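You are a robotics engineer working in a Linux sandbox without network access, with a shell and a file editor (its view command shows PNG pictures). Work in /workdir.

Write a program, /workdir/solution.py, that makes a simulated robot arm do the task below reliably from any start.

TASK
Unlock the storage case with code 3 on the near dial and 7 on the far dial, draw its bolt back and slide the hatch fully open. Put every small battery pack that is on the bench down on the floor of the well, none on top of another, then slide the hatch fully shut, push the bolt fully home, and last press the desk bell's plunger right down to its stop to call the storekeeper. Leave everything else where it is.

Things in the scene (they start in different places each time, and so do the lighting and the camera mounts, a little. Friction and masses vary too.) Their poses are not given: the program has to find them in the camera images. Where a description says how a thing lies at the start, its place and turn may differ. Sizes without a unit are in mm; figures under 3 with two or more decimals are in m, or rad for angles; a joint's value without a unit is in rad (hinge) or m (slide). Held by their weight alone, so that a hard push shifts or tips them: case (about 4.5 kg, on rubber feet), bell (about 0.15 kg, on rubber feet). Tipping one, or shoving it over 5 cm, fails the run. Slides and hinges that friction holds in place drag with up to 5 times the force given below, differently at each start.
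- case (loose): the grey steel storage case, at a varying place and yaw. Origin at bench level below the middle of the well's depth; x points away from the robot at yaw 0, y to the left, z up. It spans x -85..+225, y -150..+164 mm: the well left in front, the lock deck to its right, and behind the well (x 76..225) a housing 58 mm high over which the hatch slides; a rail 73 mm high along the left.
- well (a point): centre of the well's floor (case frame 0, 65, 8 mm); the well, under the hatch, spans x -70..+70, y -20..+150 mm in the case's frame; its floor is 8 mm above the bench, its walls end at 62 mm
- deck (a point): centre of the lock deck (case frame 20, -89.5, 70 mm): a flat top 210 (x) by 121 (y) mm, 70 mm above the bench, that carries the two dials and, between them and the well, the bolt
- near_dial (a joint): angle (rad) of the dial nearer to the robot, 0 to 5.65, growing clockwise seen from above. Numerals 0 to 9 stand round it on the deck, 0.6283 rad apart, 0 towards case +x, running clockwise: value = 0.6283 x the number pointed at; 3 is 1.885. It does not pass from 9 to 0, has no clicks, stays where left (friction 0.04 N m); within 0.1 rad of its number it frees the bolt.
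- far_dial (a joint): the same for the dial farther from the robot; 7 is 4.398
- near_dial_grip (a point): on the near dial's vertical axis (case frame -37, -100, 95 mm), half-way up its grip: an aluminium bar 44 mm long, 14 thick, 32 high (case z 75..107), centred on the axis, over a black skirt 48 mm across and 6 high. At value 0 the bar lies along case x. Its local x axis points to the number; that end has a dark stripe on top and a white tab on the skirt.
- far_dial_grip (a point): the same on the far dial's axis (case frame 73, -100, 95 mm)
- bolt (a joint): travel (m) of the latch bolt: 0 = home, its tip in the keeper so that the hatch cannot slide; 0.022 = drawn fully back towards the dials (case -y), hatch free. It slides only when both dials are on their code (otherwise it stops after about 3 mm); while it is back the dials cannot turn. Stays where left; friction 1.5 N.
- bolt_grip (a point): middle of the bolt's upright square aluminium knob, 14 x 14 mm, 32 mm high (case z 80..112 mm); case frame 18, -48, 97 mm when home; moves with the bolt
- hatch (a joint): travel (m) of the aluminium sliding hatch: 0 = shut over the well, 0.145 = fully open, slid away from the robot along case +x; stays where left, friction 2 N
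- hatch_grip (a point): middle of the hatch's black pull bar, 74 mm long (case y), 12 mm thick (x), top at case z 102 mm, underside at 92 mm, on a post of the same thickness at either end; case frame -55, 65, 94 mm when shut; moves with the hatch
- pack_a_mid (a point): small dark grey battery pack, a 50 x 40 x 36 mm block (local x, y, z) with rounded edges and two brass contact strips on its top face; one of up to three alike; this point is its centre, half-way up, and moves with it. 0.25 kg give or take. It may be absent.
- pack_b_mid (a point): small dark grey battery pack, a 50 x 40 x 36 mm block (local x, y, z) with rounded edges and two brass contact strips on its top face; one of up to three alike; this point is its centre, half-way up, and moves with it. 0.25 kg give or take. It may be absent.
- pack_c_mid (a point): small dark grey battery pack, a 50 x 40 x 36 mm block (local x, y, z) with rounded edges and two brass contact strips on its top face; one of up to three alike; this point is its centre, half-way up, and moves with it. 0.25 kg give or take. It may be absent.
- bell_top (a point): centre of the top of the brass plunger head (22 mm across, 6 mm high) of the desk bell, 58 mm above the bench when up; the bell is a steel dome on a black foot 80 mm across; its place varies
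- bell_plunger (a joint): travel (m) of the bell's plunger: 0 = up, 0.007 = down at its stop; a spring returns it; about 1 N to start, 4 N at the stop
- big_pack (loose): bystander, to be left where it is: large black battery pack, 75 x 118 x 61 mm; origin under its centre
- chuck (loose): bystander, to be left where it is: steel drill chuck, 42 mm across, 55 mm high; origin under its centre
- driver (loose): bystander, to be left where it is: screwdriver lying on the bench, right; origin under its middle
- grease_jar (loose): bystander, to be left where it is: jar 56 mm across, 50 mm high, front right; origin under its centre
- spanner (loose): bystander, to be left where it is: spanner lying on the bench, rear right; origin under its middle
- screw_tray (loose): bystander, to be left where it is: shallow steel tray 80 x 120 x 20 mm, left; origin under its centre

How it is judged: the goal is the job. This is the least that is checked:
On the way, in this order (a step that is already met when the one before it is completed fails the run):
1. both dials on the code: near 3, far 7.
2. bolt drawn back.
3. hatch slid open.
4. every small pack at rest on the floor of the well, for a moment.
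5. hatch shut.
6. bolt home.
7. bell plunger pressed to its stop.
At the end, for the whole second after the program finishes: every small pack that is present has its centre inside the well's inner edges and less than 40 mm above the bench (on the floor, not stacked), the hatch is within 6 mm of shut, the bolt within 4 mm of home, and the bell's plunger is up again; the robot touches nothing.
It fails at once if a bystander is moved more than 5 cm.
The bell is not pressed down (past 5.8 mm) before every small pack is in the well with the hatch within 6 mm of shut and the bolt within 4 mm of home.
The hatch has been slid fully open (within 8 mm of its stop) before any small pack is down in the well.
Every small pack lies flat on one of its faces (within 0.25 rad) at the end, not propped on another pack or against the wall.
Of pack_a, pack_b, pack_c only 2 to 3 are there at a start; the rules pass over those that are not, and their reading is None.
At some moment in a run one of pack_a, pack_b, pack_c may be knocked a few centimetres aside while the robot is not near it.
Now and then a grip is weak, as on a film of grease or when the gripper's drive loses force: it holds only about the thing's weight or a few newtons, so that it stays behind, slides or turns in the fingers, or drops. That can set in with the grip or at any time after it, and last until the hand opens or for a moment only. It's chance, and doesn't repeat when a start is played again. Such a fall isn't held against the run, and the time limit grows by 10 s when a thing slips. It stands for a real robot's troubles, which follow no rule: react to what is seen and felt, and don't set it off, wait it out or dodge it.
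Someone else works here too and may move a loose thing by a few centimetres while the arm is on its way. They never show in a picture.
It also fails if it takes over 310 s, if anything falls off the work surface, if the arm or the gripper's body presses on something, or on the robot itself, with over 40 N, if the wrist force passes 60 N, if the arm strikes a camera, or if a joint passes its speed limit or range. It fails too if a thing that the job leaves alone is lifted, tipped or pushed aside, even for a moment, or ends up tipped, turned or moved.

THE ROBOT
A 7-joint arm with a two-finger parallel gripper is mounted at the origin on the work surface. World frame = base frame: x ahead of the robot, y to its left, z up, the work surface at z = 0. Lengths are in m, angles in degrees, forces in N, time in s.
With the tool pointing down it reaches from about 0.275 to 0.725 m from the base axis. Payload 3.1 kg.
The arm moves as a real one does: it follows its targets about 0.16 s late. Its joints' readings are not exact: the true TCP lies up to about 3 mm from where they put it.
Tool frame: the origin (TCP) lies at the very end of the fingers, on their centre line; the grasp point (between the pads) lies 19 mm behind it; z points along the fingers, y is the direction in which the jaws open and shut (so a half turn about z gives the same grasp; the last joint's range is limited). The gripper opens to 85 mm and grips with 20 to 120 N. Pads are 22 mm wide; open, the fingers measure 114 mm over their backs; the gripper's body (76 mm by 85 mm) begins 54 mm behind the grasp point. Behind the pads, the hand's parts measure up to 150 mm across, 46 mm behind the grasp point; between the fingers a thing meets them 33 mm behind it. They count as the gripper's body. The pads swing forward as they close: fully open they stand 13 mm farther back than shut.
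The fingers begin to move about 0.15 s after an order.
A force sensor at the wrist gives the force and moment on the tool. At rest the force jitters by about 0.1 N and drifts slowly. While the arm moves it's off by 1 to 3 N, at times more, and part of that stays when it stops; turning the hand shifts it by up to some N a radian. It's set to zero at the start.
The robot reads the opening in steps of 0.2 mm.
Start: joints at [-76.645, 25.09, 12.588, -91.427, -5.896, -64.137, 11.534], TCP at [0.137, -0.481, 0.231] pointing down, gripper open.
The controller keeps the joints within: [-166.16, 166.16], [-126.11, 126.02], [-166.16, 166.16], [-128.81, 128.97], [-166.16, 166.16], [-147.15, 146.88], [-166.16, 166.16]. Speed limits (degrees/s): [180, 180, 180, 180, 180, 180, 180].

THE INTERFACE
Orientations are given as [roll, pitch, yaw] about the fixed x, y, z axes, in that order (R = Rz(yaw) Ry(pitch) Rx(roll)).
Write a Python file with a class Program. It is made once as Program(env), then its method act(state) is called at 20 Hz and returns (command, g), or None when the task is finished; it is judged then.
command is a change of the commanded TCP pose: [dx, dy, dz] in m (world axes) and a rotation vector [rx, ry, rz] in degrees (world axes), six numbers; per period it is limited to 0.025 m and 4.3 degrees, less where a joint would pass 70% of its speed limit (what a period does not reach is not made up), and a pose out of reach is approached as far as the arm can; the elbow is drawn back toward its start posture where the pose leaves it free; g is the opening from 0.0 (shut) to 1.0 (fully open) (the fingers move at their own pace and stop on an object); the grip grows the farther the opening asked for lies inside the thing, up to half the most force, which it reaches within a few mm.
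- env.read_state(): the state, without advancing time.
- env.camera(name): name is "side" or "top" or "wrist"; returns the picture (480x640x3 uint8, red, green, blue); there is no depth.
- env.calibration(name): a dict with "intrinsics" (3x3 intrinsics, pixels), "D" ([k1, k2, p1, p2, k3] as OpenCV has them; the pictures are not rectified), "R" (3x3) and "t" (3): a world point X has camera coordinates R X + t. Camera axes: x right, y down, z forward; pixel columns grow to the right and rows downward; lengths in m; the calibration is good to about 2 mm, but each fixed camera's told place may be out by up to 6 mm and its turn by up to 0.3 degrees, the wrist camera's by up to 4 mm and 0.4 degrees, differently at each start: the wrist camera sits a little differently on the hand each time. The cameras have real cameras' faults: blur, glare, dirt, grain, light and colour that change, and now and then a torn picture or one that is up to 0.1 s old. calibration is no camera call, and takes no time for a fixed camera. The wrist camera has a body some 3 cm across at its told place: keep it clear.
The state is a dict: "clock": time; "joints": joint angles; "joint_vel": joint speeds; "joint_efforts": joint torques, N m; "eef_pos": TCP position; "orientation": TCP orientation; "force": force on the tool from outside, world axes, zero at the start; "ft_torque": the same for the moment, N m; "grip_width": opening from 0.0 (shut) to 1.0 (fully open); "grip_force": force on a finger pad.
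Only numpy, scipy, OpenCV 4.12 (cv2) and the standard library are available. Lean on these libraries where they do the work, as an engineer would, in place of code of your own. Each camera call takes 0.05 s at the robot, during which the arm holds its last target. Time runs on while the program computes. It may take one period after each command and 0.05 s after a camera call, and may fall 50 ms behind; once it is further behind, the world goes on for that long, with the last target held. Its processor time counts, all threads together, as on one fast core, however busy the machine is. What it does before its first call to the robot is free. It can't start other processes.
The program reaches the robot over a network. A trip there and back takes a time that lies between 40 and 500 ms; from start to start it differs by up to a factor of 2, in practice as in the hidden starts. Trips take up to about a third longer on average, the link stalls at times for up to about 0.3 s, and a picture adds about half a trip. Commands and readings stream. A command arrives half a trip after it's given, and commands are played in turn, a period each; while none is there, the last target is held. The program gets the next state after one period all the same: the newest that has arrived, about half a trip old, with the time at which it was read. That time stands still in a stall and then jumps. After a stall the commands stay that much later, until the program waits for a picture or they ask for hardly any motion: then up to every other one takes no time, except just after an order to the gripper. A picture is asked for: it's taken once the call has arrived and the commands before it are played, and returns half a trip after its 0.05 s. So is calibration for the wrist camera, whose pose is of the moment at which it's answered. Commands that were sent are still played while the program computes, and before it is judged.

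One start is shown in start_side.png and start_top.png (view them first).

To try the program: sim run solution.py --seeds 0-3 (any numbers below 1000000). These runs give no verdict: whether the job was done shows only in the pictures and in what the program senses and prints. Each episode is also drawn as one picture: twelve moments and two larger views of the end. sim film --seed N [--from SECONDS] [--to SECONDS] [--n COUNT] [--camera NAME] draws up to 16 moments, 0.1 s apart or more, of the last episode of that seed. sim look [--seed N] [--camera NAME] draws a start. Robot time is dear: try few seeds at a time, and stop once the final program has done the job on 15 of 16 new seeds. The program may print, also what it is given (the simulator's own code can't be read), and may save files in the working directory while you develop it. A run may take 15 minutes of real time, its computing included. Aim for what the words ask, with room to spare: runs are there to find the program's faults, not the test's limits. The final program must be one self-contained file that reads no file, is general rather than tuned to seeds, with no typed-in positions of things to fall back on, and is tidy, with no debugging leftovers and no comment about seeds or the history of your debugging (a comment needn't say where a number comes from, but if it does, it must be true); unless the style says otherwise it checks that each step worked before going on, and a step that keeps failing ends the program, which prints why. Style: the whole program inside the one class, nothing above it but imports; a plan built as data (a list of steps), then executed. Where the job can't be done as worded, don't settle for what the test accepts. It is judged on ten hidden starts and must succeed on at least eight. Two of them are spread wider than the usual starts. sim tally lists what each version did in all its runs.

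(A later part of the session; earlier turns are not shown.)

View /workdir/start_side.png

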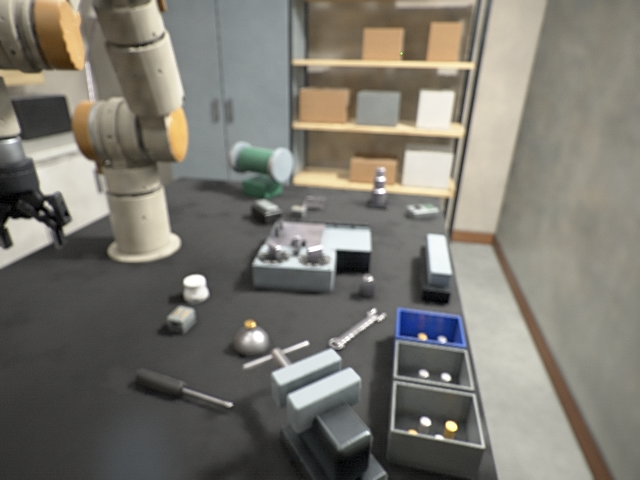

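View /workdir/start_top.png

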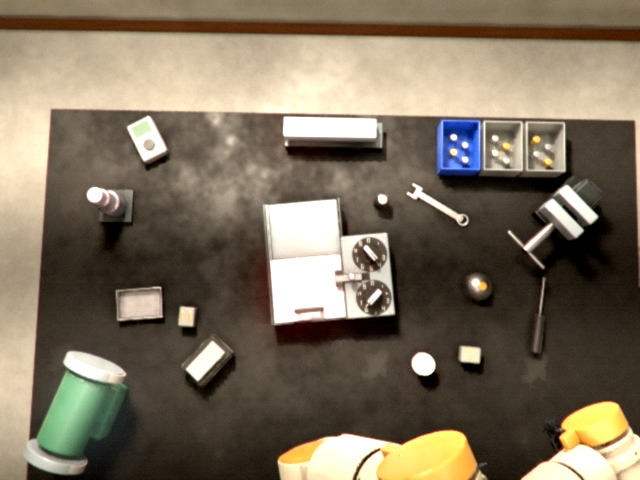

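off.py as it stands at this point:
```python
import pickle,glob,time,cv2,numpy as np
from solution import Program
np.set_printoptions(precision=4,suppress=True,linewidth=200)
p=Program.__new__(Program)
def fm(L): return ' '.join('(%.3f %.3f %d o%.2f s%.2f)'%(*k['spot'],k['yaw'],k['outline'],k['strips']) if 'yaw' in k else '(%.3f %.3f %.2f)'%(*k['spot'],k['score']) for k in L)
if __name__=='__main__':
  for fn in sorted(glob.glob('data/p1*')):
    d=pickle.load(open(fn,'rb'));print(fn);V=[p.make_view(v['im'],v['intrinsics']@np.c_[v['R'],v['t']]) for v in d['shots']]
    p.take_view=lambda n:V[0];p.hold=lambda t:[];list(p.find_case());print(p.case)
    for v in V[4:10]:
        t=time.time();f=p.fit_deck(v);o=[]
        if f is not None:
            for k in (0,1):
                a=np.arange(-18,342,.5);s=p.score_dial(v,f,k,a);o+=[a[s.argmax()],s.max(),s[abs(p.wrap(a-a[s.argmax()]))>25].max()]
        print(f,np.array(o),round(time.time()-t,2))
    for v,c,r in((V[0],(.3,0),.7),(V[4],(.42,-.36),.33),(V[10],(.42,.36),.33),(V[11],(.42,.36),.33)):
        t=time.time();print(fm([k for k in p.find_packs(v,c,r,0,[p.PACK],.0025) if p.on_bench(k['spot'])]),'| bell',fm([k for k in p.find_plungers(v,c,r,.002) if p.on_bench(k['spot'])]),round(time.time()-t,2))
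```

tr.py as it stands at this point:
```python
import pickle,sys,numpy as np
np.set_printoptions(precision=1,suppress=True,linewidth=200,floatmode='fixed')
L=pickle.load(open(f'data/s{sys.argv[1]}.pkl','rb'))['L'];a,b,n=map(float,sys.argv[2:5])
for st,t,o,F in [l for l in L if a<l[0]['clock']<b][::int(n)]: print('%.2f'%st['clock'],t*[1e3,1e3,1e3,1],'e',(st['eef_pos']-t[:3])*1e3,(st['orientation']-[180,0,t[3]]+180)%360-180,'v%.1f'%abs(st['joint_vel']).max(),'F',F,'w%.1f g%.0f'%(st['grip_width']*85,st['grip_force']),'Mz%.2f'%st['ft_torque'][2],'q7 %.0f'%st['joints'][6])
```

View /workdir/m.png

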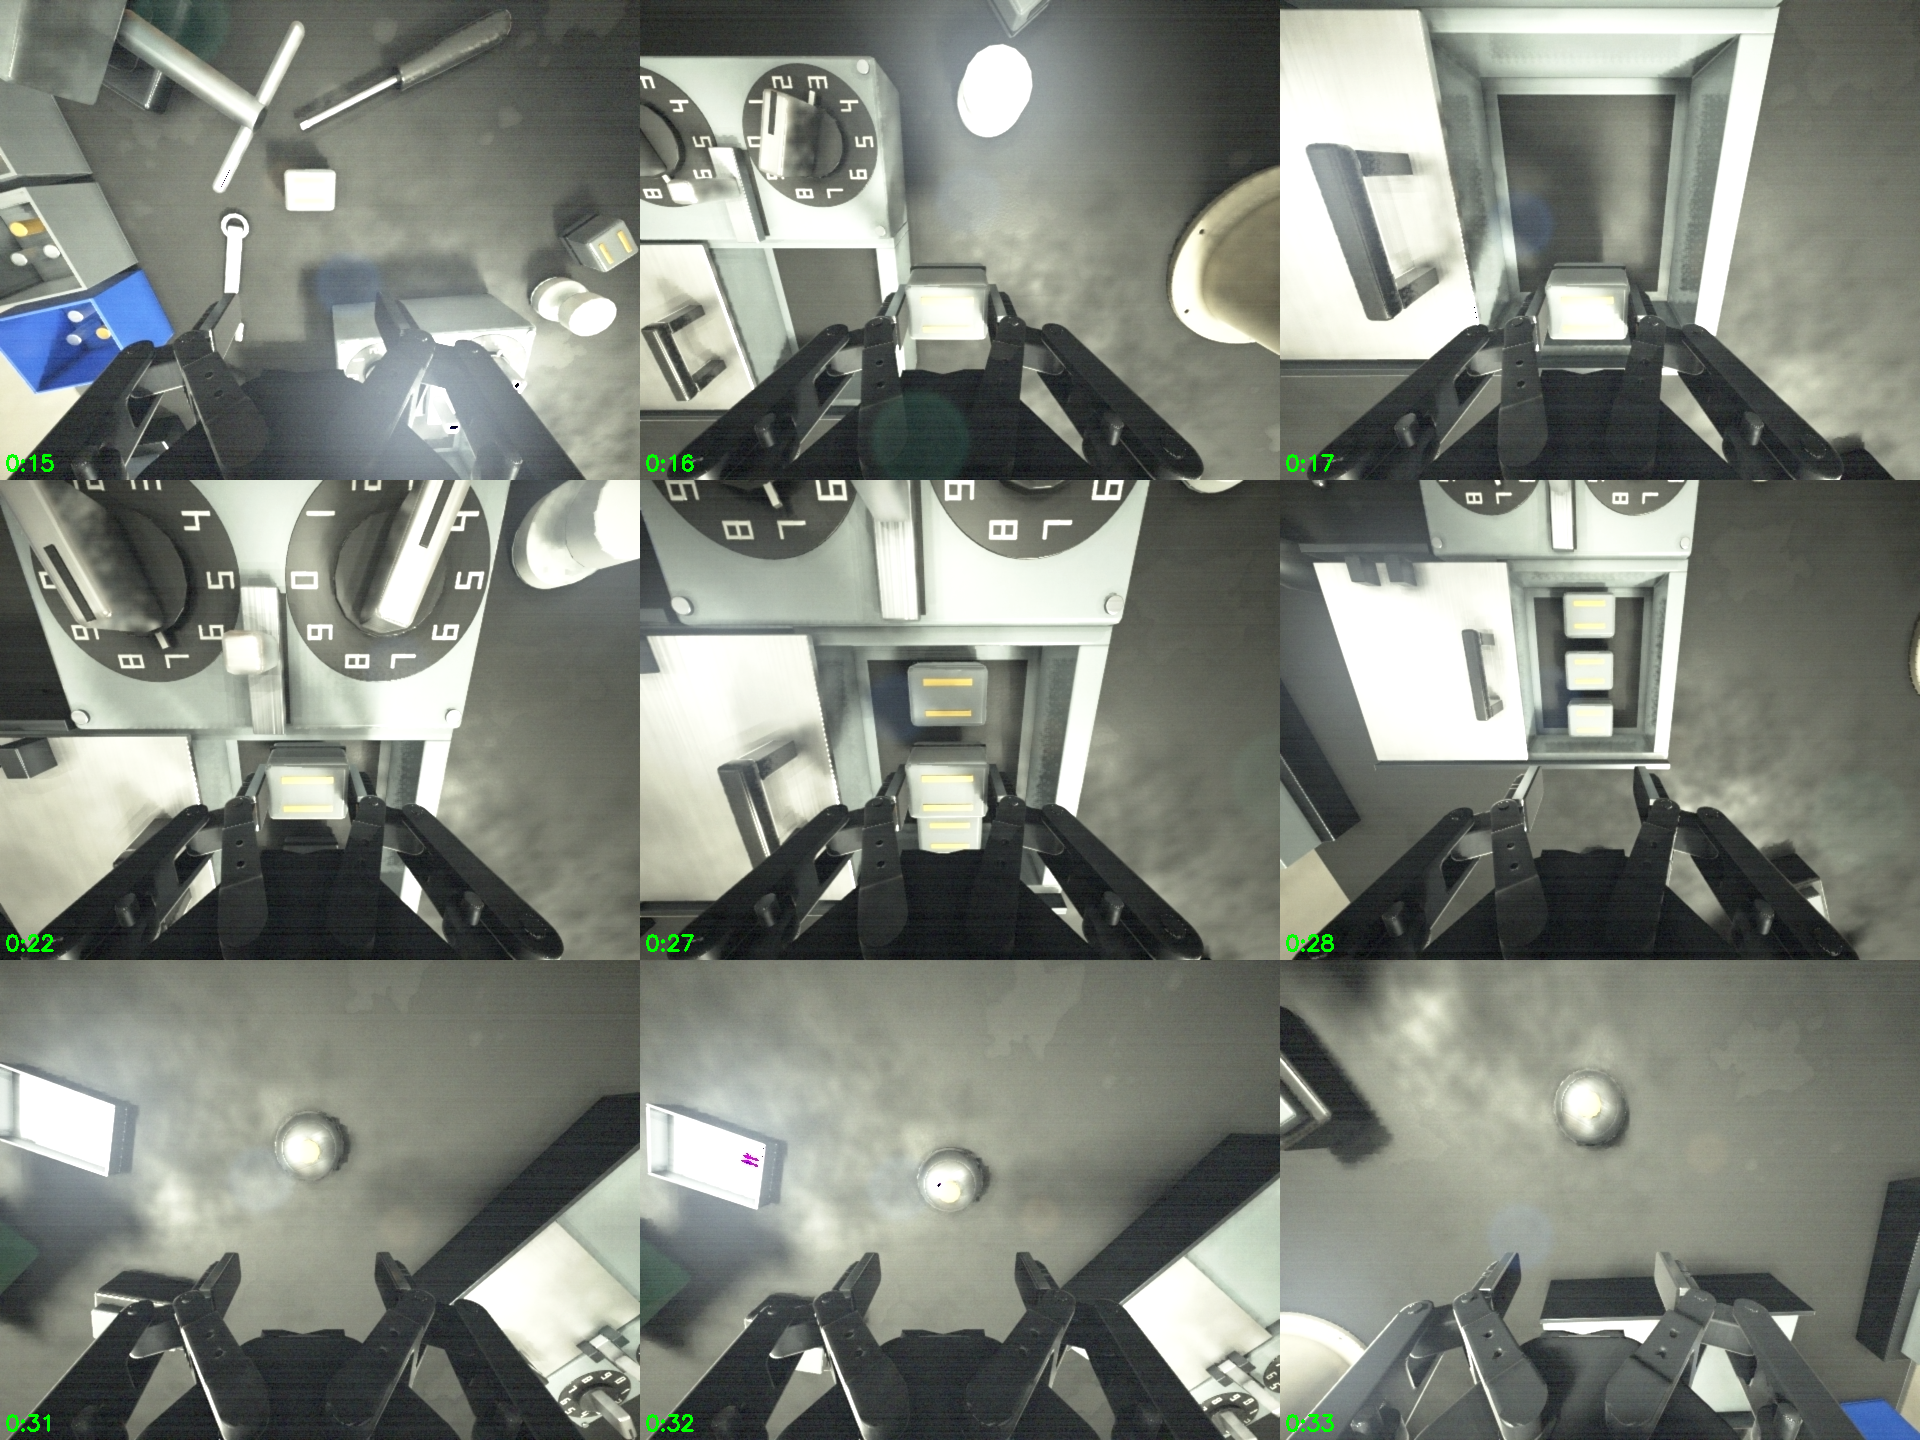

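```bash
cd /workdir; cat > off2.py <<'E'
from off import *
def ring(v,spot,z,R,half,res):
    x,y=p.edge_normals(p.rectify(v,'grey',(*spot,0),z,half,res),5)
    c=p.grid(R+2*res,res);r=np.linalg.norm(c,axis=-1);w=np.exp(-((r-R)/res)**2);w/=w.sum();a=2*np.arctan2(c[...,1],c[...,0])
    return cv2.filter2D(x*x-y*y,-1,w*np.cos(a))+cv2.filter2D(2*x*y,-1,w*np.sin(a))
S=[]
V=pickle.load(open('data/s0.pkl','rb'))['V']
for k in (4,5,31,32,33,34,36,37): S.append((p.make_view(V[k]['im'],V[k]['P']),(.516,.295)))
for fn,s in (('452_113',(.38,.398)),('480_-86',(.516,.294)),('548_26',(.508,.4))):
    for v in pickle.load(open(f'data/p1_{fn}.pkl','rb'))['shots'][10:12]: S.append((p.make_view(v['im'],v['intrinsics']@np.c_[v['R'],v['t']]),s))
for v,s in S:
    o=''
    for z,R in ((.006,.04),(.012,.04),(.012,.038),(.018,.036),(.057,.011)):
        m,off=p.peak(ring(v,s,z,R,.06,.0015)[30:-30,30:-30],.0015);o+=' | %.2f %4.1f %4.1f'%(m,*off*1e3)
    im=p.rectify(v,'yellow',(*s,0),.058,.06,.0015);m,off=p.peak(p.correlate(im,np.linalg.norm(p.grid(.017,.0015),axis=-1)<.011,.04)[30:-30,30:-30],.0015)
    print(o,' Y %.2f %4.1f %4.1f'%(m,*off*1e3))
E
python3 off2.py; python3 tr.py 0 114.3 124 4;  python3 tr.py 0 148 151 2
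```

```text
 | 0.56  1.5 -6.0 | 0.57  1.5 -7.5 | 0.56  1.5 -10.5 | 0.58  3.0 -12.0 | 0.63 -9.0  3.0  Y 0.51  3.0 -3.0
 | 0.53  1.5 -7.5 | 0.52  7.5  4.5 | 0.57  4.5  0.0 | 0.68 -1.5  0.0 | 0.72  0.0  0.0  Y 0.74  0.0 -1.5
 | 0.60  4.5 -4.5 | 0.59  4.5 -4.5 | 0.61  6.0 -7.5 | 0.66  6.0 -7.5 | 0.53 -3.0 10.5  Y 0.31  3.0 -4.5
 | 0.62  6.0 -4.5 | 0.61  4.5 -3.0 | 0.66  7.5 -4.5 | 0.65  7.5 -6.0 | 0.41  0.0  4.5  Y 0.29  6.0 -6.0
 | 0.61  1.5 -6.0 | 0.61  3.0 -4.5 | 0.65  6.0 -7.5 | 0.69  6.0 -7.5 | 0.55 -7.5  6.0  Y 0.29 10.5 -7.5
 | 0.63  6.0 -4.5 | 0.58  9.0 -4.5 | 0.66  6.0 -6.0 | 0.67  7.5 -7.5 | 0.54 -1.5  3.0  Y 0.28 -15.0 -12.0
 | 0.62 -6.0  6.0 | 0.61 -9.0  9.0 | 0.60 -10.5  4.5 | 0.64 -13.5  3.0 | 0.89 -1.5  3.0  Y 0.73 -3.0  3.0
 | 0.57  3.0 -6.0 | 0.53  0.0 -7.5 | 0.63  3.0 -4.5 | 0.67  3.0 -4.5 | 0.57 -15.0 15.0  Y 0.73  1.5  0.0
 | 0.74  0.0 -3.0 | 0.73  0.0 -4.5 | 0.72  1.5 -6.0 | 0.74  4.5 -7.5 | 0.66  1.5  4.5  Y 0.80 -1.5  0.0
 | 0.67  3.0 -6.0 | 0.66  4.5 -1.5 | 0.73  4.5 -6.0 | 0.74  6.0 -7.5 | 0.51 13.5 10.5  Y 0.85  0.0  0.0
 | 0.54  3.0 -4.5 | 0.52 -4.5  6.0 | 0.62  1.5 -6.0 | 0.65  1.5 -4.5 | 0.61 -1.5  1.5  Y 0.79  0.0 -1.5
 | 0.54  1.5  1.5 | 0.60  0.0  4.5 | 0.60  4.5  0.0 | 0.63  3.0  3.0 | 0.62  0.0  0.0  Y 0.79  0.0  0.0
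 | 0.32 -4.5  6.0 | 0.30 -4.5  6.0 | 0.37  1.5 -6.0 | 0.38  0.0 -7.5 | 0.76 -15.0  7.5  Y 0.89 -1.5  1.5
 | 0.39 -1.5  6.0 | 0.36 -3.0  4.5 | 0.46  1.5 -6.0 | 0.50  1.5 -6.0 | 0.79 -15.0  7.5  Y 0.91  0.0  1.5
114.31 [432.1 -17.2  84.0 -98.3] e [ 0.8 -0.7  0.1] [ 0.1 -0.0  0.0] v0.4 F [ 6.2 -1.9 -0.8] w10.4 g61 Mz-0.06 q7 107
114.51 [432.5 -17.2  84.0 -98.3] e [ 0.4 -0.6  0.1] [ 0.2 -0.0  0.0] v0.3 F [ 7.1 -2.9 -3.1] w10.4 g61 Mz-0.05 q7 107
114.71 [433.5 -17.4  84.0 -98.3] e [-0.7 -0.5  0.1] [ 0.2 -0.0  0.0] v0.3 F [ 7.7 -2.9 -2.7] w10.4 g61 Mz-0.07 q7 107
114.92 [434.7 -17.5  84.0 -98.3] e [-1.7 -0.3 -0.0] [ 0.1 -0.0  0.0] v0.6 F [ 2.9 -1.4  5.6] w10.4 g62 Mz-0.05 q7 107
115.12 [435.8 -17.7  84.0 -98.3] e [-2.8 -0.1 -0.2] [ 0.0 -0.1  0.0] v1.2 F [-3.8 -0.5 13.7] w10.4 g63 Mz-0.05 q7 107
115.31 [436.9 -17.9  84.0 -98.3] e [-3.5  0.0 -0.2] [-0.0 -0.1  0.0] v1.0 F [-5.3 -0.6 15.5] w10.4 g63 Mz-0.06 q7 107
115.51 [437.9 -18.0  84.0 -98.3] e [-3.6  0.0 -0.2] [-0.1 -0.1  0.0] v1.0 F [-5.7 -1.5 15.1] w10.4 g63 Mz-0.07 q7 107
115.71 [438.1 -18.0  84.0 -98.3] e [-2.9 -0.0 -0.2] [-0.1 -0.1  0.0] v0.9 F [-5.6 -3.0 14.7] w10.4 g63 Mz-0.05 q7 107
115.91 [438.1 -18.0  84.0 -98.3] e [-2.3 -0.1 -0.2] [-0.1 -0.1  0.0] v0.3 F [-5.8 -3.6 15.0] w10.4 g63 Mz-0.05 q7 107
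116.11 [438.5 -18.1  84.0 -98.3] e [-2.7 -0.1 -0.2] [-0.1 -0.1  0.0] v0.1 F [-5.7 -4.0 15.0] w10.4 g63 Mz-0.06 q7 107
116.16 [445.4 -19.1  84.0 -98.3] e [-9.5  0.9 -0.2] [-0.1 -0.1  0.0] v0.0 F [-6.0 -3.9 15.0] w10.4 g63 Mz-0.07 q7 107
116.51 [455.2 -20.5  84.0 -98.3] e [-19.2   2.3  -0.2] [-0.1 -0.1  0.1] v0.1 F [-5.9 -4.0 15.2] w10.4 g63 Mz-0.08 q7 107
116.71 [465.0 -21.9  84.0 -98.3] e [-27.8   3.6  -0.2] [-0.2 -0.2  0.0] v4.5 F [-6.7 -5.7 13.7] w10.4 g63 Mz-0.08 q7 107
116.91 [474.8 -23.4  84.0 -98.3] e [-29.8   3.9  -0.2] [-0.2 -0.1 -0.1] v8.5 F [-6.4 -5.6 14.2] w10.4 g63 Mz-0.02 q7 107
117.11 [484.5 -24.8  84.0 -98.3] e [-29.8   3.8  -0.2] [-0.2 -0.1 -0.1] v8.7 F [-6.8 -5.1 15.2] w10.4 g63 Mz-0.04 q7 107
117.31 [494.3 -26.2  84.0 -98.3] e [-29.7   3.8  -0.2] [-0.2 -0.2 -0.0] v8.7 F [-6.2 -5.3 15.4] w10.4 g63 Mz-0.05 q7 107
117.51 [504.1 -27.6  84.0 -98.3] e [-29.7   3.8  -0.2] [-0.2 -0.2  0.1] v8.8 F [-6.4 -5.8 16.1] w10.4 g63 Mz-0.07 q7 107
117.71 [513.9 -29.1  84.0 -98.3] e [-29.7   3.7  -0.2] [-0.2 -0.2  0.1] v8.9 F [-6.3 -5.3 17.1] w10.4 g63 Mz-0.07 q7 107
117.91 [523.7 -30.5  84.0 -98.3] e [-29.7   3.7  -0.3] [-0.2 -0.2  0.1] v9.0 F [-6.3 -5.4 17.3] w10.4 g63 Mz-0.10 q7 107
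118.11 [533.5 -31.9  84.0 -98.3] e [-29.6   3.7  -0.3] [-0.2 -0.2  0.1] v9.0 F [-6.5 -5.6 18.0] w10.4 g63 Mz-0.08 q7 107
118.31 [543.3 -33.3  84.0 -98.3] e [-29.6   3.6  -0.3] [-0.2 -0.2  0.1] v9.3 F [-6.5 -5.8 18.5] w10.4 g63 Mz-0.08 q7 107
118.51 [553.1 -34.8  84.0 -98.3] e [-29.5   3.6  -0.3] [-0.2 -0.2  0.1] v9.3 F [-6.4 -5.9 19.2] w10.4 g63 Mz-0.10 q7 108
118.72 [562.9 -36.2  84.0 -98.3] e [-29.1   3.5  -0.3] [-0.2 -0.2  0.1] v9.5 F [-6.5 -5.9 19.1] w10.4 g63 Mz-0.09 q7 108
118.91 [571.2 -37.4  84.0 -98.3] e [-28.1   3.3  -0.3] [-0.2 -0.2  0.1] v9.7 F [-6.1 -6.0 19.6] w10.4 g64 Mz-0.08 q7 108
119.11 [572.6 -37.6  84.0 -98.3] e [-19.6   2.1  -0.4] [-0.2 -0.2  0.1] v9.8 F [-6.4 -6.7 20.3] w10.4 g64 Mz-0.08 q7 108
119.31 [572.6 -37.6  84.0 -98.3] e [-9.8  0.6 -0.4] [-0.2 -0.2  0.1] v9.5 F [-6.2 -6.5 20.6] w10.4 g64 Mz-0.09 q7 108
119.51 [572.7 -37.6  84.0 -98.3] e [-3.3 -0.4 -0.4] [-0.1 -0.2  0.1] v2.3 F [-6.0 -6.4 21.8] w10.4 g64 Mz-0.07 q7 108
119.70 [573.1 -37.7  84.0 -98.3] e [-3.1 -0.4 -0.4] [-0.2 -0.2  0.1] v0.6 F [-6.2 -6.3 21.4] w10.4 g64 Mz-0.09 q7 108
119.92 [573.7 -37.8  84.0 -98.3] e [-3.4 -0.4 -0.4] [-0.1 -0.2  0.1] v0.5 F [-6.2 -6.6 22.0] w10.4 g64 Mz-0.09 q7 108
120.11 [574.2 -37.9  84.0 -98.3] e [-3.6 -0.3 -0.4] [-0.1 -0.2  0.1] v0.6 F [-6.2 -6.4 22.2] w10.4 g64 Mz-0.09 q7 108
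120.31 [574.8 -37.9  84.0 -98.3] e [-4.0 -0.3 -0.4] [-0.1 -0.2  0.1] v0.7 F [-5.8 -6.5 22.6] w10.4 g64 Mz-0.10 q7 109
120.51 [575.4 -38.0  84.0 -98.3] e [-4.4 -0.2 -0.4] [-0.2 -0.2  0.1] v0.6 F [-6.1 -6.5 19.5] w10.4 g64 Mz-0.07 q7 109
120.71 [576.0 -38.1  84.0 -98.3] e [-4.4 -0.2 -0.4] [-0.2 -0.2  0.1] v0.6 F [-6.2 -6.3 20.7] w10.4 g64 Mz-0.09 q7 109
120.91 [576.6 -38.2  84.0 -98.3] e [-4.4 -0.2 -0.4] [-0.2 -0.2  0.1] v0.6 F [-6.4 -6.3 20.6] w10.4 g64 Mz-0.10 q7 109
121.12 [577.2 -38.3  84.0 -98.3] e [-4.3 -0.2 -0.4] [-0.2 -0.2  0.1] v0.5 F [-6.5 -6.4 20.6] w10.4 g64 Mz-0.09 q7 109
121.31 [577.7 -38.4  84.0 -98.3] e [-4.4 -0.2 -0.4] [-0.2 -0.2  0.1] v0.5 F [-6.2 -6.4 20.9] w10.4 g64 Mz-0.10 q7 109
121.52 [578.3 -38.5  84.0 -98.3] e [-4.3 -0.2 -0.4] [-0.2 -0.2  0.1] v0.5 F [-6.0 -6.4 21.1] w10.4 g64 Mz-0.08 q7 109
121.72 [578.9 -38.5  84.0 -98.3] e [-4.3 -0.2 -0.4] [-0.2 -0.3  0.1] v0.5 F [-6.3 -6.2 21.0] w10.4 g64 Mz-0.10 q7 109
121.91 [579.5 -38.6  84.0 -98.3] e [-4.4 -0.2 -0.4] [-0.2 -0.3  0.1] v0.5 F [-6.3 -6.5 20.8] w10.4 g64 Mz-0.09 q7 109
122.11 [580.1 -38.7  84.0 -98.3] e [-4.4 -0.2 -0.4] [-0.2 -0.3  0.1] v0.5 F [-6.0 -6.4 21.1] w10.4 g64 Mz-0.09 q7 109
122.31 [580.7 -38.8  84.0 -98.3] e [-4.4 -0.2 -0.4] [-0.2 -0.3  0.1] v0.5 F [-6.1 -6.2 21.0] w10.4 g64 Mz-0.10 q7 109
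122.51 [581.2 -38.9  84.0 -98.3] e [-4.8 -0.2 -0.5] [-0.2 -0.3  0.1] v0.7 F [-8.0 -5.8 22.7] w10.4 g64 Mz-0.09 q7 109
122.71 [581.5 -38.9  84.0 -98.3] e [-5.1 -0.1 -0.5] [-0.3 -0.3  0.1] v0.8 F [-9.7 -5.3 24.6] w10.4 g64 Mz-0.09 q7 109
122.91 [576.6 -38.2  84.0 -98.3] e [-0.1 -0.9 -0.5] [-0.4 -0.3  0.1] v0.7 F [-11.9  -4.5  26.5] w10.4 g64 Mz-0.09 q7 109
123.11 [576.6 -38.2  84.0 -98.3] e [-0.1 -0.8 -0.5] [-0.5 -0.3  0.1] v0.3 F [-13.8  -4.0  28.7] w10.4 g65 Mz-0.09 q7 109
123.31 [576.6 -38.2  84.0 -98.3] e [-0.9  1.3 -3.4] [-0.4 -0.1  0.2] v7.2 F [ 0.5  0.5 -0.4] w17.5 g0 Mz-0.01 q7 109
123.51 [576.6 -38.2  84.0 -98.3] e [-2.7  1.9 -4.3] [-0.5 -0.1  0.2] v1.2 F [-0.5  0.6 -1.3] w28.1 g0 Mz0.00 q7 109
123.71 [576.6 -38.2  87.8 -98.3] e [-0.5  0.6 -4.7] [-0.1 -0.0  0.1] v1.1 F [0.4 0.0 0.3] w28.1 g0 Mz-0.01 q7 109
123.92 [576.6 -38.2 110.3 -98.3] e [ -0.4   0.4 -26.5] [-0.1  0.0 -0.0] v0.9 F [ 0.1  0.1 -0.5] w28.1 g0 Mz0.00 q7 109
148.04 [494.3  28.3  27.1 -98.3] e [-0.1 -0.1  1.3] [-0.0 -0.0  0.0] v0.5 F [-0.1  0.2  0.3] w48.6 g64 Mz0.00 q7 115
148.13 [494.3  28.3  26.7 -98.3] e [-0.1 -0.0  1.3] [-0.0 -0.0  0.0] v0.5 F [0.2 0.2 0.2] w48.6 g64 Mz0.01 q7 115
148.23 [494.3  28.3  26.3 -98.3] e [-0.1 -0.0  1.3] [-0.0 -0.0  0.0] v0.5 F [ 0.0 -0.0  0.2] w48.6 g64 Mz0.00 q7 115
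148.34 [494.3  28.3  25.9 -98.3] e [-0.0 -0.0  1.3] [-0.0 -0.0  0.0] v0.5 F [-0.1 -0.1  0.1] w48.6 g64 Mz-0.01 q7 115
148.43 [494.3  28.3  25.5 -98.3] e [-0.0 -0.0  1.3] [-0.0 -0.0  0.0] v0.5 F [-0.1 -0.0 -0.1] w48.6 g64 Mz0.01 q7 115
148.54 [494.3  28.3  25.1 -98.3] e [-0.0  0.0  1.3] [-0.0 -0.0  0.0] v0.5 F [ 0.1 -0.3  0.2] w48.6 g64 Mz0.01 q7 115
148.63 [494.3  28.3  24.7 -98.3] e [-0.0  0.0  1.3] [-0.0 -0.0  0.0] v0.5 F [-0.1 -0.3  0.3] w48.6 g64 Mz-0.00 q7 115
148.74 [494.3  28.3  24.4 -98.3] e [-0.0  0.0  1.3] [-0.0 -0.0  0.0] v0.5 F [-0.2  0.2  0.2] w48.6 g64 Mz-0.01 q7 115
148.84 [494.3  28.3  24.0 -98.3] e [-0.0  0.0  1.3] [-0.0  0.0 -0.0] v0.5 F [ 0.0 -0.1  0.4] w48.6 g64 Mz-0.02 q7 115
148.93 [494.3  28.3  23.6 -98.3] e [-0.0  0.0  1.3] [-0.0  0.0 -0.0] v0.5 F [-0.2  0.0  0.3] w48.6 g64 Mz0.02 q7 115
149.03 [494.3  28.3  23.2 -98.3] e [-0.0  0.0  1.3] [-0.0  0.0 -0.0] v0.5 F [-0.1  0.0  0.0] w48.6 g64 Mz0.01 q7 115
149.13 [494.3  28.3  22.8 -98.3] e [-0.0  0.0  1.3] [-0.0  0.0 -0.0] v0.5 F [-0.1  0.0  0.0] w48.6 g64 Mz-0.01 q7 115
149.23 [494.3  28.3  22.4 -98.3] e [-0.0  0.1  1.3] [-0.0  0.0 -0.0] v0.5 F [-0.3  0.1  0.1] w48.6 g64 Mz0.01 q7 115
149.34 [494.3  28.3  22.0 -98.3] e [-0.0  0.0  1.3] [-0.0  0.0 -0.0] v0.5 F [-0.1 -0.2  0.2] w48.6 g64 Mz-0.01 q7 115
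149.43 [494.3  28.3  21.6 -98.3] e [-0.0  0.1  1.3] [-0.0  0.0 -0.0] v0.5 F [-0.2 -0.1  0.2] w48.6 g64 Mz0.00 q7 115
149.54 [494.3  28.3  21.2 -98.3] e [-0.1  0.1  1.3] [-0.0  0.0 -0.0] v0.5 F [-0.2  0.0  0.2] w48.6 g64 Mz0.00 q7 115
149.63 [494.3  28.3  20.8 -98.3] e [ 0.0 -0.1  1.3] [ 0.0 -0.0  0.0] v0.5 F [-0.0 -0.2  0.1] w48.6 g64 Mz-0.00 q7 115
149.73 [494.3  28.3  20.4 -98.3] e [ 0.0 -0.1  1.3] [ 0.0 -0.0  0.0] v0.5 F [-0.3 -0.1 -0.0] w48.6 g64 Mz0.01 q7 115
149.83 [494.3  28.3  21.6 -98.3] e [ 0.1 -0.1 -0.0] [ 0.0 -0.0  0.0] v0.2 F [-1.8  0.9  7.1] w48.6 g65 Mz-0.00 q7 115
149.93 [494.3  28.3  21.6 -98.3] e [ 0.1 -0.1 -0.1] [ 0.0 -0.0  0.0] v0.2 F [-3.4  1.6 13.7] w48.6 g66 Mz0.01 q7 115
150.03 [494.3  28.3  21.6 -98.3] e [ 0.1 -0.1 -0.2] [ 0.0 -0.0  0.0] v0.1 F [-4.0  2.0 16.3] w48.6 g66 Mz-0.01 q7 115
150.13 [494.3  28.3  21.6 -98.3] e [ 0.2 -0.1 -0.2] [ 0.0 -0.0  0.0] v4.9 F [-1.5 -0.1  2.1] w49.1 g38 Mz0.02 q7 115
150.23 [494.3  28.3  21.6 -98.3] e [-0.0 -0.3 -0.5] [ 0.0 -0.0  0.0] v0.9 F [-0.5 -0.7  3.7] w59.9 g0 Mz-0.00 q7 115
150.34 [494.3  28.3  21.6 -98.3] e [-0.2 -0.1 -0.7] [-0.0 -0.0  0.0] v0.3 F [-0.6 -0.2  2.8] w59.9 g0 Mz0.02 q7 115
150.43 [494.3  28.3  21.9 -98.3] e [ 0.2 -0.1 -0.7] [ 0.0 -0.0  0.0] v0.3 F [-0.2 -0.2  3.5] w59.9 g0 Mz-0.00 q7 115
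150.54 [494.3  28.3  25.8 -98.3] e [ 0.1 -0.2 -4.6] [ 0.0 -0.0  0.0] v0.2 F [ 0.0 -0.4  3.4] w59.9 g0 Mz-0.01 q7 115
150.63 [494.3  28.3  36.3 -98.3] e [  0.0  -0.1 -15.3] [ 0.0 -0.0  0.0] v0.1 F [-0.3  0.2  3.3] w59.9 g0 Mz-0.00 q7 115
150.73 [494.3  28.3  50.5 -98.3] e [  0.1  -0.2 -29.4] [ 0.0 -0.0  0.0] v0.1 F [-0.1 -0.1  3.6] w59.9 g0 Mz0.00 q7 115
150.84 [494.3  28.3  65.0 -98.3] e [ -1.7  -0.7 -42.7] [-0.2 -0.1  0.1] v9.3 F [-0.5  0.2  2.2] w59.9 g0 Mz0.00 q7 115
150.93 [494.3  28.3  79.4 -98.3] e [ -2.9  -1.4 -49.0] [-0.3 -0.3  0.0] v14.4 F [-0.1 -0.6  3.0] w59.9 g0 Mz0.00 q7 115
```

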